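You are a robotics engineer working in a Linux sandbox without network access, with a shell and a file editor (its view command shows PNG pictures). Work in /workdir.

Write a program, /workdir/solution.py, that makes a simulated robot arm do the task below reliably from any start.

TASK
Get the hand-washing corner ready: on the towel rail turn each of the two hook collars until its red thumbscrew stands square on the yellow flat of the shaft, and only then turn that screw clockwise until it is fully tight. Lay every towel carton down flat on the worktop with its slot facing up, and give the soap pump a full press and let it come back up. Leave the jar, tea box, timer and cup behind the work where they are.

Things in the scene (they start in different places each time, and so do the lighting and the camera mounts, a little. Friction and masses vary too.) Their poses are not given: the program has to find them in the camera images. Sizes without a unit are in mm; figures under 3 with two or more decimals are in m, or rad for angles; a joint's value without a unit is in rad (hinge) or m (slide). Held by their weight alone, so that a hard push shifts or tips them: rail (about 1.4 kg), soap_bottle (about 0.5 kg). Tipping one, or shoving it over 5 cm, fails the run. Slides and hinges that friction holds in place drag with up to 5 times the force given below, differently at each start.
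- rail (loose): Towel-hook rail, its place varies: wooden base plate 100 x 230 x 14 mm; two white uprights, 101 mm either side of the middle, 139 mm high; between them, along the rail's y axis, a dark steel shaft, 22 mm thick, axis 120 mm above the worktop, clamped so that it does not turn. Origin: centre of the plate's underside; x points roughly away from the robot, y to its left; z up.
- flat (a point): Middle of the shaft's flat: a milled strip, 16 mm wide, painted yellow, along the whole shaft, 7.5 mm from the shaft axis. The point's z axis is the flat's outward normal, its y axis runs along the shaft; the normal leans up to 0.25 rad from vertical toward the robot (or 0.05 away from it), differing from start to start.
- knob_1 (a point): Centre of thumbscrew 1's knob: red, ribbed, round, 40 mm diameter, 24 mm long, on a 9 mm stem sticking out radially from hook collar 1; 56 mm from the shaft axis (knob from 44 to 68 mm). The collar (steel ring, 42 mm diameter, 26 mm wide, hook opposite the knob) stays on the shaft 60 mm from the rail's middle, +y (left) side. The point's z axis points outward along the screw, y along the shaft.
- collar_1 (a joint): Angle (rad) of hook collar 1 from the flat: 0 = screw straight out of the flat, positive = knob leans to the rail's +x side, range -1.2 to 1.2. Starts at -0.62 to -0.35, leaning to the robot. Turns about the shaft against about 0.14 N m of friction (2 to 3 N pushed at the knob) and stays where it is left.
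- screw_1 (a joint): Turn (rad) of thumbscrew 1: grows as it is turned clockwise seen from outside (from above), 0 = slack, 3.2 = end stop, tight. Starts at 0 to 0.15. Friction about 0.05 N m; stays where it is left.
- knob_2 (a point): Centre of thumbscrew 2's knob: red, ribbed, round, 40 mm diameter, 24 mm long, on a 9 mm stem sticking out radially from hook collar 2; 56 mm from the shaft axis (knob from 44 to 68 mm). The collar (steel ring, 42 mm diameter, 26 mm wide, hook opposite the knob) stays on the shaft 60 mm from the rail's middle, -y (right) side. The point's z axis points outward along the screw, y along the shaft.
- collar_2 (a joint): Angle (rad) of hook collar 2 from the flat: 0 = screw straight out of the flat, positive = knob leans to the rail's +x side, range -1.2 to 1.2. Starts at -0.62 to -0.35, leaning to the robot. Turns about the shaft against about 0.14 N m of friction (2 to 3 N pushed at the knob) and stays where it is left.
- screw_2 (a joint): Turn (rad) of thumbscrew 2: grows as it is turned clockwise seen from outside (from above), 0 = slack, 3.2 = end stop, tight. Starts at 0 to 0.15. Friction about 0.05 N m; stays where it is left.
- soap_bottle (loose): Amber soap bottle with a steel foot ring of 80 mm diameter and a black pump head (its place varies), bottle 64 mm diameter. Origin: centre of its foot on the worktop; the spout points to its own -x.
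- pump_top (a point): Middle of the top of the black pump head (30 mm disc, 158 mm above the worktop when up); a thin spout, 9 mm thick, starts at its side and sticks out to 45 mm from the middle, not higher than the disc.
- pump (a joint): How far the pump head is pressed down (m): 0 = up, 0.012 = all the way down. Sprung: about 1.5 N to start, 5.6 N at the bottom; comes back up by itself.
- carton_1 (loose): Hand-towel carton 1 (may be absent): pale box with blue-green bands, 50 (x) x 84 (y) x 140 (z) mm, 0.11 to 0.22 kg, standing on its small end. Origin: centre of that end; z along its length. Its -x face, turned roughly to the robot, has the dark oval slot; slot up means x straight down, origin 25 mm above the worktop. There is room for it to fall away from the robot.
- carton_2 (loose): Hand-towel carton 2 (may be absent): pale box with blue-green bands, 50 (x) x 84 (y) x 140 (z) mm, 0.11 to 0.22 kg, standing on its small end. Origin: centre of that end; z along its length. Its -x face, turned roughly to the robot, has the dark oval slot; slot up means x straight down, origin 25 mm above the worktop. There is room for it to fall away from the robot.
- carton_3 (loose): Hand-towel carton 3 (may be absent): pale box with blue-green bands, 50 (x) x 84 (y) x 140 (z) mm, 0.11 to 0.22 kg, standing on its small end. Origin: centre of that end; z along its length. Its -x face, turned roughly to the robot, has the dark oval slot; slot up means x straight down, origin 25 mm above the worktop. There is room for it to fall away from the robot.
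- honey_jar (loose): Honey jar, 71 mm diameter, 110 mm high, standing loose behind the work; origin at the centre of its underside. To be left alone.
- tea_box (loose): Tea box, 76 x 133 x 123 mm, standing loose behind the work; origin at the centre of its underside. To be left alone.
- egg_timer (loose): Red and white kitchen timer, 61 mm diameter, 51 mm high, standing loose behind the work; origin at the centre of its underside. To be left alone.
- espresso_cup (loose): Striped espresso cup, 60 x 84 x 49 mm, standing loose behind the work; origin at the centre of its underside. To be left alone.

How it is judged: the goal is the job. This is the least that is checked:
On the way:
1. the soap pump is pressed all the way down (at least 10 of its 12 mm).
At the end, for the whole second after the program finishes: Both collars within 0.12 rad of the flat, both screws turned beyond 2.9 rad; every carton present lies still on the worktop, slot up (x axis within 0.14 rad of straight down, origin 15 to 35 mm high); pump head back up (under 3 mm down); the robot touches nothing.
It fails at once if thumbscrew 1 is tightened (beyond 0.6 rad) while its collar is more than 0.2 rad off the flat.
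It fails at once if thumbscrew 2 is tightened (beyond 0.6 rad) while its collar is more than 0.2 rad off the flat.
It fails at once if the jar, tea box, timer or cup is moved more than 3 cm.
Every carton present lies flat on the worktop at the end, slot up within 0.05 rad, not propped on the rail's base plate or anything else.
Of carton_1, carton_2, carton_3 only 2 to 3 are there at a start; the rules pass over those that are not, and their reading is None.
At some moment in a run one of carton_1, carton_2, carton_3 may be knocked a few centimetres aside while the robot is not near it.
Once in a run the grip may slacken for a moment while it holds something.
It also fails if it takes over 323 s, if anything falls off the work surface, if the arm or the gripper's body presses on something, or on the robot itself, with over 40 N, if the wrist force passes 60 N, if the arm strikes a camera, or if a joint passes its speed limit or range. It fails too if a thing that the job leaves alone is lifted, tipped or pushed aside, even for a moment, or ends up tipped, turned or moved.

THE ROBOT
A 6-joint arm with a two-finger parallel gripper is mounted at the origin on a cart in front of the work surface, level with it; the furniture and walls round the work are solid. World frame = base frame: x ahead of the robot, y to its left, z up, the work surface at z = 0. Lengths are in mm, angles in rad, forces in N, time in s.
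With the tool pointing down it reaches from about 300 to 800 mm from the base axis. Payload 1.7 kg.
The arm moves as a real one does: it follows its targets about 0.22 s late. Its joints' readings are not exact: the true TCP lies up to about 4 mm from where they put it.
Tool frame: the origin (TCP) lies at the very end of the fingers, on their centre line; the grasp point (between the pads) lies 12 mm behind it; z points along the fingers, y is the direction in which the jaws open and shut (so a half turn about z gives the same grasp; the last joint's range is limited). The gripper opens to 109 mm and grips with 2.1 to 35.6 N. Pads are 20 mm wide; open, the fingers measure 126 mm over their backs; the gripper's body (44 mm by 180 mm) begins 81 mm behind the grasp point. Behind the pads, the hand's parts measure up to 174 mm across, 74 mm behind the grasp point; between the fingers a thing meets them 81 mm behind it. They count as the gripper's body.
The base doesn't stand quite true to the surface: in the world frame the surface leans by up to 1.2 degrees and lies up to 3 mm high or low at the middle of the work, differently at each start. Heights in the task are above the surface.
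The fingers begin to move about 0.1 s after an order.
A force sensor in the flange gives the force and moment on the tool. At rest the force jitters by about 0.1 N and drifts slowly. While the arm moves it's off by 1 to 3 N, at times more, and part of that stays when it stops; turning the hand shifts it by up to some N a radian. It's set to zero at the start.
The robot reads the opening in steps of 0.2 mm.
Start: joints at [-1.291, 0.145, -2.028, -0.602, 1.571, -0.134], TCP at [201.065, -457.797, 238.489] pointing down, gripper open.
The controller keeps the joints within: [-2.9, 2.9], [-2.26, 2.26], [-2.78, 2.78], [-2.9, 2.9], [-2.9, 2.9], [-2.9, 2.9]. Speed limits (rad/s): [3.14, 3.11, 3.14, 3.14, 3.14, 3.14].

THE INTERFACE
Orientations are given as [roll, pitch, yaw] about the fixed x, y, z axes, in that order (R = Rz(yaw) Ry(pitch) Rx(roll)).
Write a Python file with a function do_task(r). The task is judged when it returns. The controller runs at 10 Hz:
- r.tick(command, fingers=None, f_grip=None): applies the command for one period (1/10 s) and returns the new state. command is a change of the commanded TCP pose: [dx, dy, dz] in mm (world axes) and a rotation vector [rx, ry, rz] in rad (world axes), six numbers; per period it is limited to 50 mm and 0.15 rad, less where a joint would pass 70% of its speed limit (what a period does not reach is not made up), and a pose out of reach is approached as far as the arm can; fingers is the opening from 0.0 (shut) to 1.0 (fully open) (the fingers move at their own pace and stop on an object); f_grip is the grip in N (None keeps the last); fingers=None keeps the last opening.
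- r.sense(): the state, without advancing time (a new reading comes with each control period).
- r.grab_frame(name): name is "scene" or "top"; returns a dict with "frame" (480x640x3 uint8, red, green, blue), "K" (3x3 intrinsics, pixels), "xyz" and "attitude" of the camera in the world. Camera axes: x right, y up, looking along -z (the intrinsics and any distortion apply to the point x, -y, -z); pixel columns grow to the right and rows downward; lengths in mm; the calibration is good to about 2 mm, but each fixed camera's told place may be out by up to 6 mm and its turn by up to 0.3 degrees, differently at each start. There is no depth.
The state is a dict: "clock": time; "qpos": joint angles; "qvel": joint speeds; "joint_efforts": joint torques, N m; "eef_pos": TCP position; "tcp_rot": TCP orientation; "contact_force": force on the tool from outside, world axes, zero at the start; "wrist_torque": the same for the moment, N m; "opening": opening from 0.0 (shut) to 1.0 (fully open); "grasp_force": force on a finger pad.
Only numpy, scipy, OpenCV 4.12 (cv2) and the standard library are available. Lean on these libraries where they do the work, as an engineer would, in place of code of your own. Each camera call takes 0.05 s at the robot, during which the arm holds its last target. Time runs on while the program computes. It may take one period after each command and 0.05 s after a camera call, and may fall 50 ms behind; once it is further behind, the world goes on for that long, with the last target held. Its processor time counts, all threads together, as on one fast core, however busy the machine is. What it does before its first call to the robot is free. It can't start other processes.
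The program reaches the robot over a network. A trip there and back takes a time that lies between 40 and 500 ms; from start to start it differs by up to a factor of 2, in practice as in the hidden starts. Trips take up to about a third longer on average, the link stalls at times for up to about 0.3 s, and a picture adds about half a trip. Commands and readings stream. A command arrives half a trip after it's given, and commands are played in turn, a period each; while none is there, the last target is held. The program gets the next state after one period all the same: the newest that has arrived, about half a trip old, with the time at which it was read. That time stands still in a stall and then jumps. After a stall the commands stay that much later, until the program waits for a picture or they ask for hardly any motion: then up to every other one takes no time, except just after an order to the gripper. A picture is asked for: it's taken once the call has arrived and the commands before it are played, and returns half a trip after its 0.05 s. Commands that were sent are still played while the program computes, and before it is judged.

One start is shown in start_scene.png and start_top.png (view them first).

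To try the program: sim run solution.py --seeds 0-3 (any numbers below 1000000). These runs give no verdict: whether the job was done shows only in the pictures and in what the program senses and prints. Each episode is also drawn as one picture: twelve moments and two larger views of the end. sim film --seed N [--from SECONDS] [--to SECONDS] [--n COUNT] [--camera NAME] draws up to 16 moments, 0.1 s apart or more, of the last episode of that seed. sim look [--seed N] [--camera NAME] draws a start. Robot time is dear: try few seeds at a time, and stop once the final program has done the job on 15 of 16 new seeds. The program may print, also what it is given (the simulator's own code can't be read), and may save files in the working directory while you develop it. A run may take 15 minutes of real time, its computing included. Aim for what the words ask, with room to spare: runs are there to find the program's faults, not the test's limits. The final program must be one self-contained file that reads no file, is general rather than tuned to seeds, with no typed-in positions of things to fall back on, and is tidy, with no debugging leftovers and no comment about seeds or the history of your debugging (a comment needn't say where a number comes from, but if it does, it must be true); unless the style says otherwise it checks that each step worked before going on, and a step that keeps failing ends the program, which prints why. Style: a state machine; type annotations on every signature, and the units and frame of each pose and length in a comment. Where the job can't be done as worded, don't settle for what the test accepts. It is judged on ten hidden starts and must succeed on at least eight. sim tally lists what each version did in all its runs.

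View /workdir/start_scene.png

View /workdir/start_top.png

```bash
cd /workdir; ls -la; sim --help; sim run --help; sim look --help; sim film --help; nproc; python3 -c "import cv2,scipy,numpy,sys;print(cv2.__version__,scipy.__version__,numpy.__version__,sys.version)"
```

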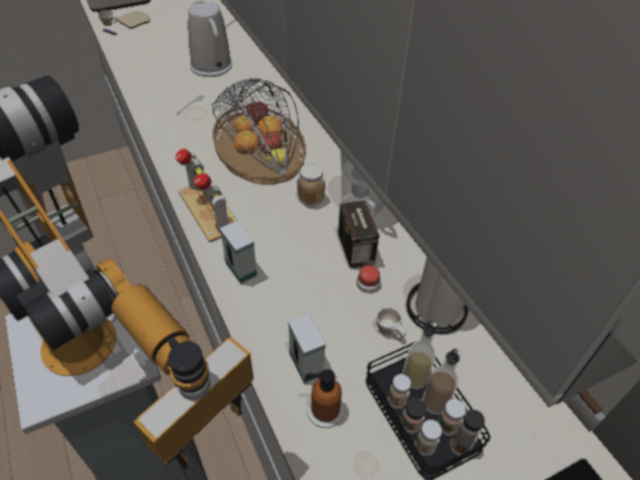

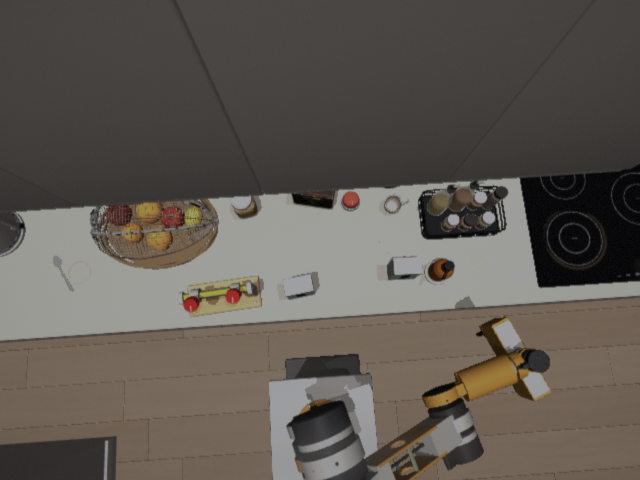

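```text
total 720
drwxr-xr-x  3 agent agent   4096 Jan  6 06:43 .
drwxr-xr-x 23 root  root    4096 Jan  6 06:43 ..
drwxr-xr-x  2 agent agent   4096 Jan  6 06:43 pics
-rw-r--r--  1 agent agent 376897 Jan  1  1970 start_scene.png
-rw-r--r--  1 agent agent 342213 Jan  1  1970 start_top.png
usage: sim [-h] {run,look,film,tally} ...

positional arguments:
  {run,look,film,tally}

options:
  -h, --help            show this help message and exit
usage: sim run [-h] [--seeds SEEDS] [--film] program

positional arguments:
  program

options:
  -h, --help     show this help message and exit
  --seeds SEEDS
  --film
usage: sim look [-h] [--seed SEED] [--camera CAMERA]

options:
  -h, --help       show this help message and exit
  --seed SEED
  --camera CAMERA
usage: sim film [-h] [--seed SEED] [--from START] [--to STOP] [--n N]
                [--camera CAMERA]

options:
  -h, --help       show this help message and exit
  --seed SEED
  --from START
  --to STOP
  --n N
  --camera CAMERA
4
4.12.0 1.16.1 2.3.5 3.13.15 (main, Aug  5 2026, 12:25:43) [GCC 15.3.0]
```

```bash
cd /workdir; mkdir -p dev data; cat > dev/grab.py <<'E'
import numpy as np, pickle, time, os
def do_task(r):
    s=r.sense(); print(s)
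    out={'s':s}
    for n in ('scene','top'):
        out[n]=[r.grab_frame(n) for _ in range(4)]
        f=out[n][0]
        print(n,{k:v for k,v in f.items() if k!='frame'})
    print(r.sense()['clock'])
    k=len(os.listdir('/workdir/data'))
    pickle.dump(out,open(f'/workdir/data/g{k}_{int(time.time()*1000)%100000}.pkl','wb'))
E
time sim run dev/grab.py --seeds 0; ls data pics; time sim look --seed 1; sim tally
```

```text
seed 0: ran (3.72 s)
  peaks (forces smoothed over 0.04 s; joint_speed as a share of its limit): {'wrist_N': 0.01, 'joint_speed': 0.0}
  printed:
    {'clock': 0.0, 'qpos': array([-1.29101318,  0.14557975, -2.02910181, -0.60192079,  1.57080227,
           -0.13404183]), 'qvel': array([ 0.00065724, -0.00048072, -0.00118414,  0.00043142, -0.00055382,
            0.00046269]), 'joint_efforts': array([-9.80741040e-02, -1.69628455e+01,  1.30642608e+01, -3.18712433e+00,
           -4.02205985e-03,  3.48323567e-03]), 'eef_pos': array([ 200.93300069, -457.3591128 ,  237.67564164]), 'tcp_rot': array([-3.14132423e+00,  1.94602232e-03, -1.15697109e+00]), 'contact_force': array([0., 0., 0.]), 'wrist_torque': array([-4.84563439e-05, -6.81796240e-04,  4.12425636e-04]), 'grasp_force': 0.0, 'opening': 1.0003401360544217}
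    scene {'K': array([[560.52872745,   0.        , 311.76716767],
           [  0.        , 560.52872745, 237.77023733],
           [  0.        ,   0.        ,   1.        ]]), 'xyz': array([ 163.67783485, -886.09933405, 1129.89451824]), 'attitude': array([ 0.74676103,  0.02872209, -0.47040516])}
    top {'K': array([[439.08600676,   0.        , 324.46696338],
           [  0.        , 439.08600676, 235.25274076],
           [  0.        ,   0.        ,   1.        ]]), 'xyz': array([ 296.26684099,  -46.0873471 , 1409.0830669 ]), 'attitude': array([ 0.22375867,  0.01002086, -1.51951954])}
    2.3333
1 run
data:
g0_45142.pkl

pics:
picture: /workdir/pics/look_1.png
version 1, dev/grab.py: 1 runs, on seeds 0; peak wrist force 0 N, highest fall 0 mm, largest shift of a thing to be left alone 0 mm
The program as it stands hasn't run.

real	0m27.853s
user	0m0.061s
sys	0m0.007s

real	0m4.624s
user	0m0.050s
sys	0m0.004s
```

```bash
cd /workdir; ls -R pics; python3 -c "
import cv2,pickle,glob
print(cv2.imread('pics/look_1.png').shape)
d=pickle.load(open(glob.glob('data/*')[0],'rb'))
import numpy as np
for n in ('scene','top'):
    a=np.array([f['frame'] for f in d[n]]).astype(float)
    print(a.std(0).mean(), d[n][0].keys(), [f['xyz'] for f in d[n]])
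a=d['scene'][0]['frame'][120:450,150:450,::-1]; cv2.imwrite('pics/a.png',cv2.resize(a,None,fx=4,fy=4,interpolation=cv2.INTER_CUBIC))
a=d['top'][0]['frame'][170:340,150:500,::-1]; cv2.imwrite('pics/b.png',cv2.resize(a,None,fx=4,fy=4,interpolation=cv2.INTER_CUBIC))
"
```

View /workdir/pics/look_1.png

View /workdir/pics/a.png

View /workdir/pics/b.png

```text
pics:
look_1.png
(480, 640, 3)
0.5047276463332966 dict_keys(['frame', 'K', 'xyz', 'attitude']) [array([ 163.67783485, -886.09933405, 1129.89451824]), array([ 163.67783485, -886.09933405, 1129.89451824]), array([ 163.67783485, -886.09933405, 1129.89451824]), array([ 163.67783485, -886.09933405, 1129.89451824])]
0.5400962612880092 dict_keys(['frame', 'K', 'xyz', 'attitude']) [array([ 296.26684099,  -46.0873471 , 1409.0830669 ]), array([ 296.26684099,  -46.0873471 , 1409.0830669 ]), array([ 296.26684099,  -46.0873471 , 1409.0830669 ]), array([ 296.26684099,  -46.0873471 , 1409.0830669 ])]
```

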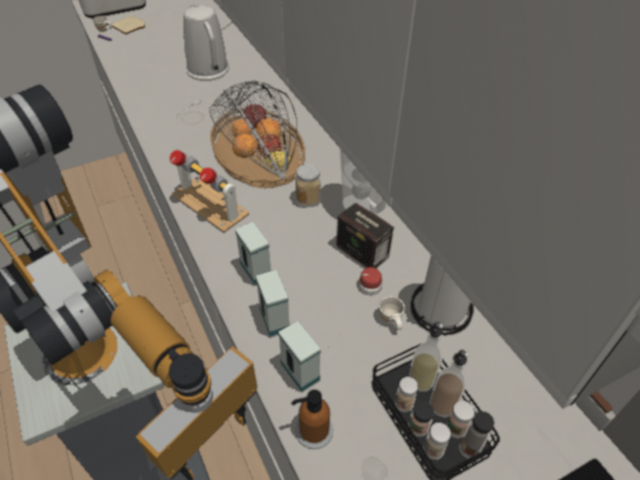

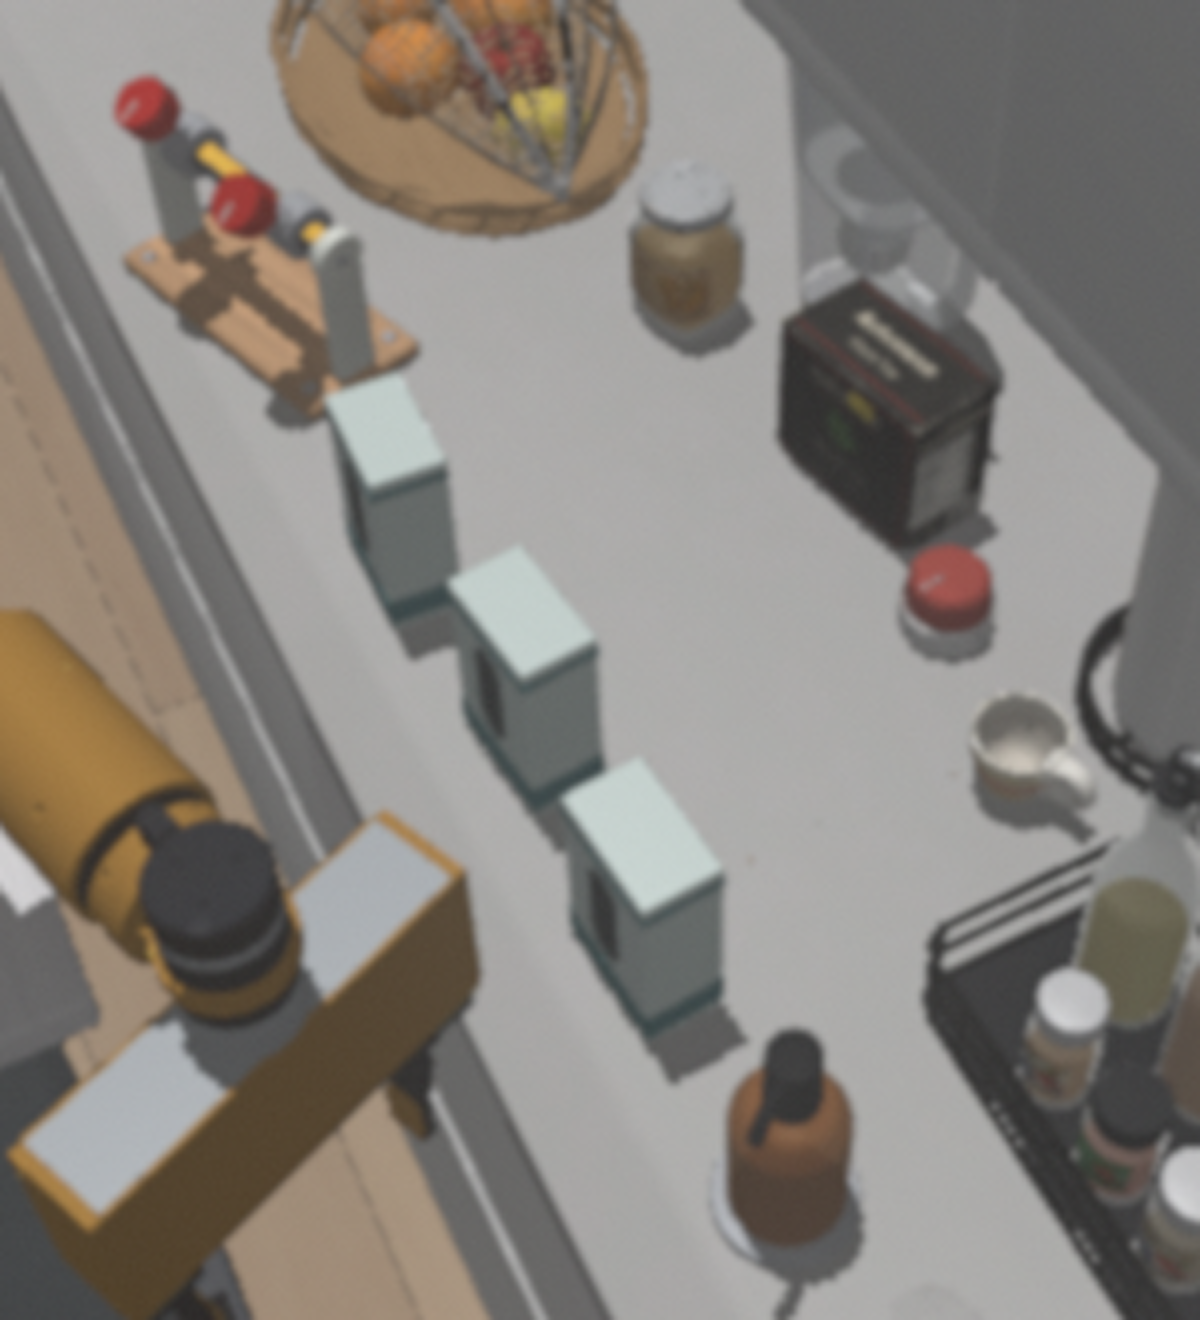

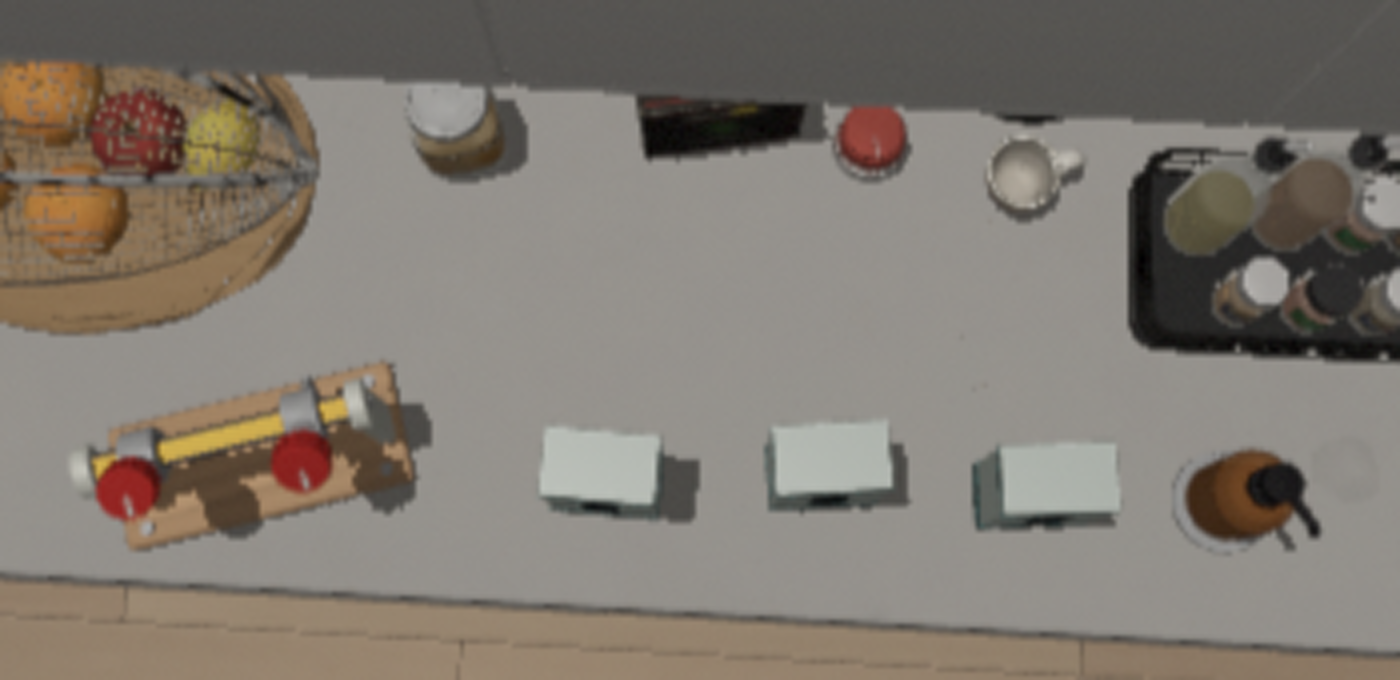

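```bash
cd /workdir; rm data/*; cat > dev/grab.py <<'E'
import numpy as np, pickle, time, os
def do_task(r):
    out={'s':r.sense()}
    for n in ('scene','top'):
        out[n]=r.grab_frame(n)
    k=int(abs(out['top']['xyz'][0])*1000)
    print(k)
    pickle.dump(out,open(f'/workdir/data/g{k}.pkl','wb'))
E
cat > dev/kin.py <<'E'
import numpy as np, pickle
def do_task(r):
    L=[]
    def go(c,n,**k):
        for i in range(n):
            s=r.tick(c,**k); L.append((c,s))
    go([0]*6,5)
    go([0,0,10,0,0,0],10); go([0]*6,10)
    go([10,20,0,0,0,0],16); go([0]*6,10,fingers=0.0)
    go([0,0,0,0,0,.1],10); go([0]*6,10)
    go([0,0,0,0,-.05,0],10); go([0]*6,10)
    go([0,0,0,.05,0,0],10); go([0]*6,10)
    F=[r.grab_frame(n) for n in ('scene','top')]
    go([0,0,0,-.05,0,0],10);go([0,0,0,0,.05,0],10); go([0,20,0,0,0,0],15);go([0]*6,15,fingers=1.0)
    pickle.dump((L,F),open('/workdir/dev/kin.pkl','wb'))
E
time sim run dev/grab.py --seeds 0-15 | grep -A1 -E "printed|^seed" | grep -vE "peaks|printed|--" | paste - - | tee dev/seedmap; sim run dev/kin.py --seeds 0 --film; ls pics
```

```text
seed 0: ran (1.92 s)	    296266
seed 1: ran (2.07 s)	    318806
seed 2: ran (2.07 s)	    276795
seed 3: ran (1.89 s)	    268852
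seed 4: ran (2.17 s)	    314207
seed 5: ran (1.9 s)	    272697
seed 6: ran (1.9 s)	    300368
seed 7: ran (2.09 s)	    283773
seed 8: ran (2.07 s)	    280928
seed 9: ran (1.97 s)	    288959
seed 10: ran (1.93 s)	    304286
seed 11: ran (2.19 s)	    262208
seed 12: ran (2.07 s)	    257964
seed 13: ran (1.92 s)	    312305
seed 14: ran (2.09 s)	    258992
seed 15: ran (2.15 s)	    270660
seed 0: ran (18.16 s)
  peaks (forces smoothed over 0.04 s; joint_speed as a share of its limit): {'wrist_N': 1.05, 'joint_speed': 0.31}
seed 0 drawn, picture: /workdir/pics/film_18_0.png
1 run
a.png
b.png
film_18_0.png
look_1.png

real	0m46.572s
user	0m0.070s
sys	0m0.017s
```

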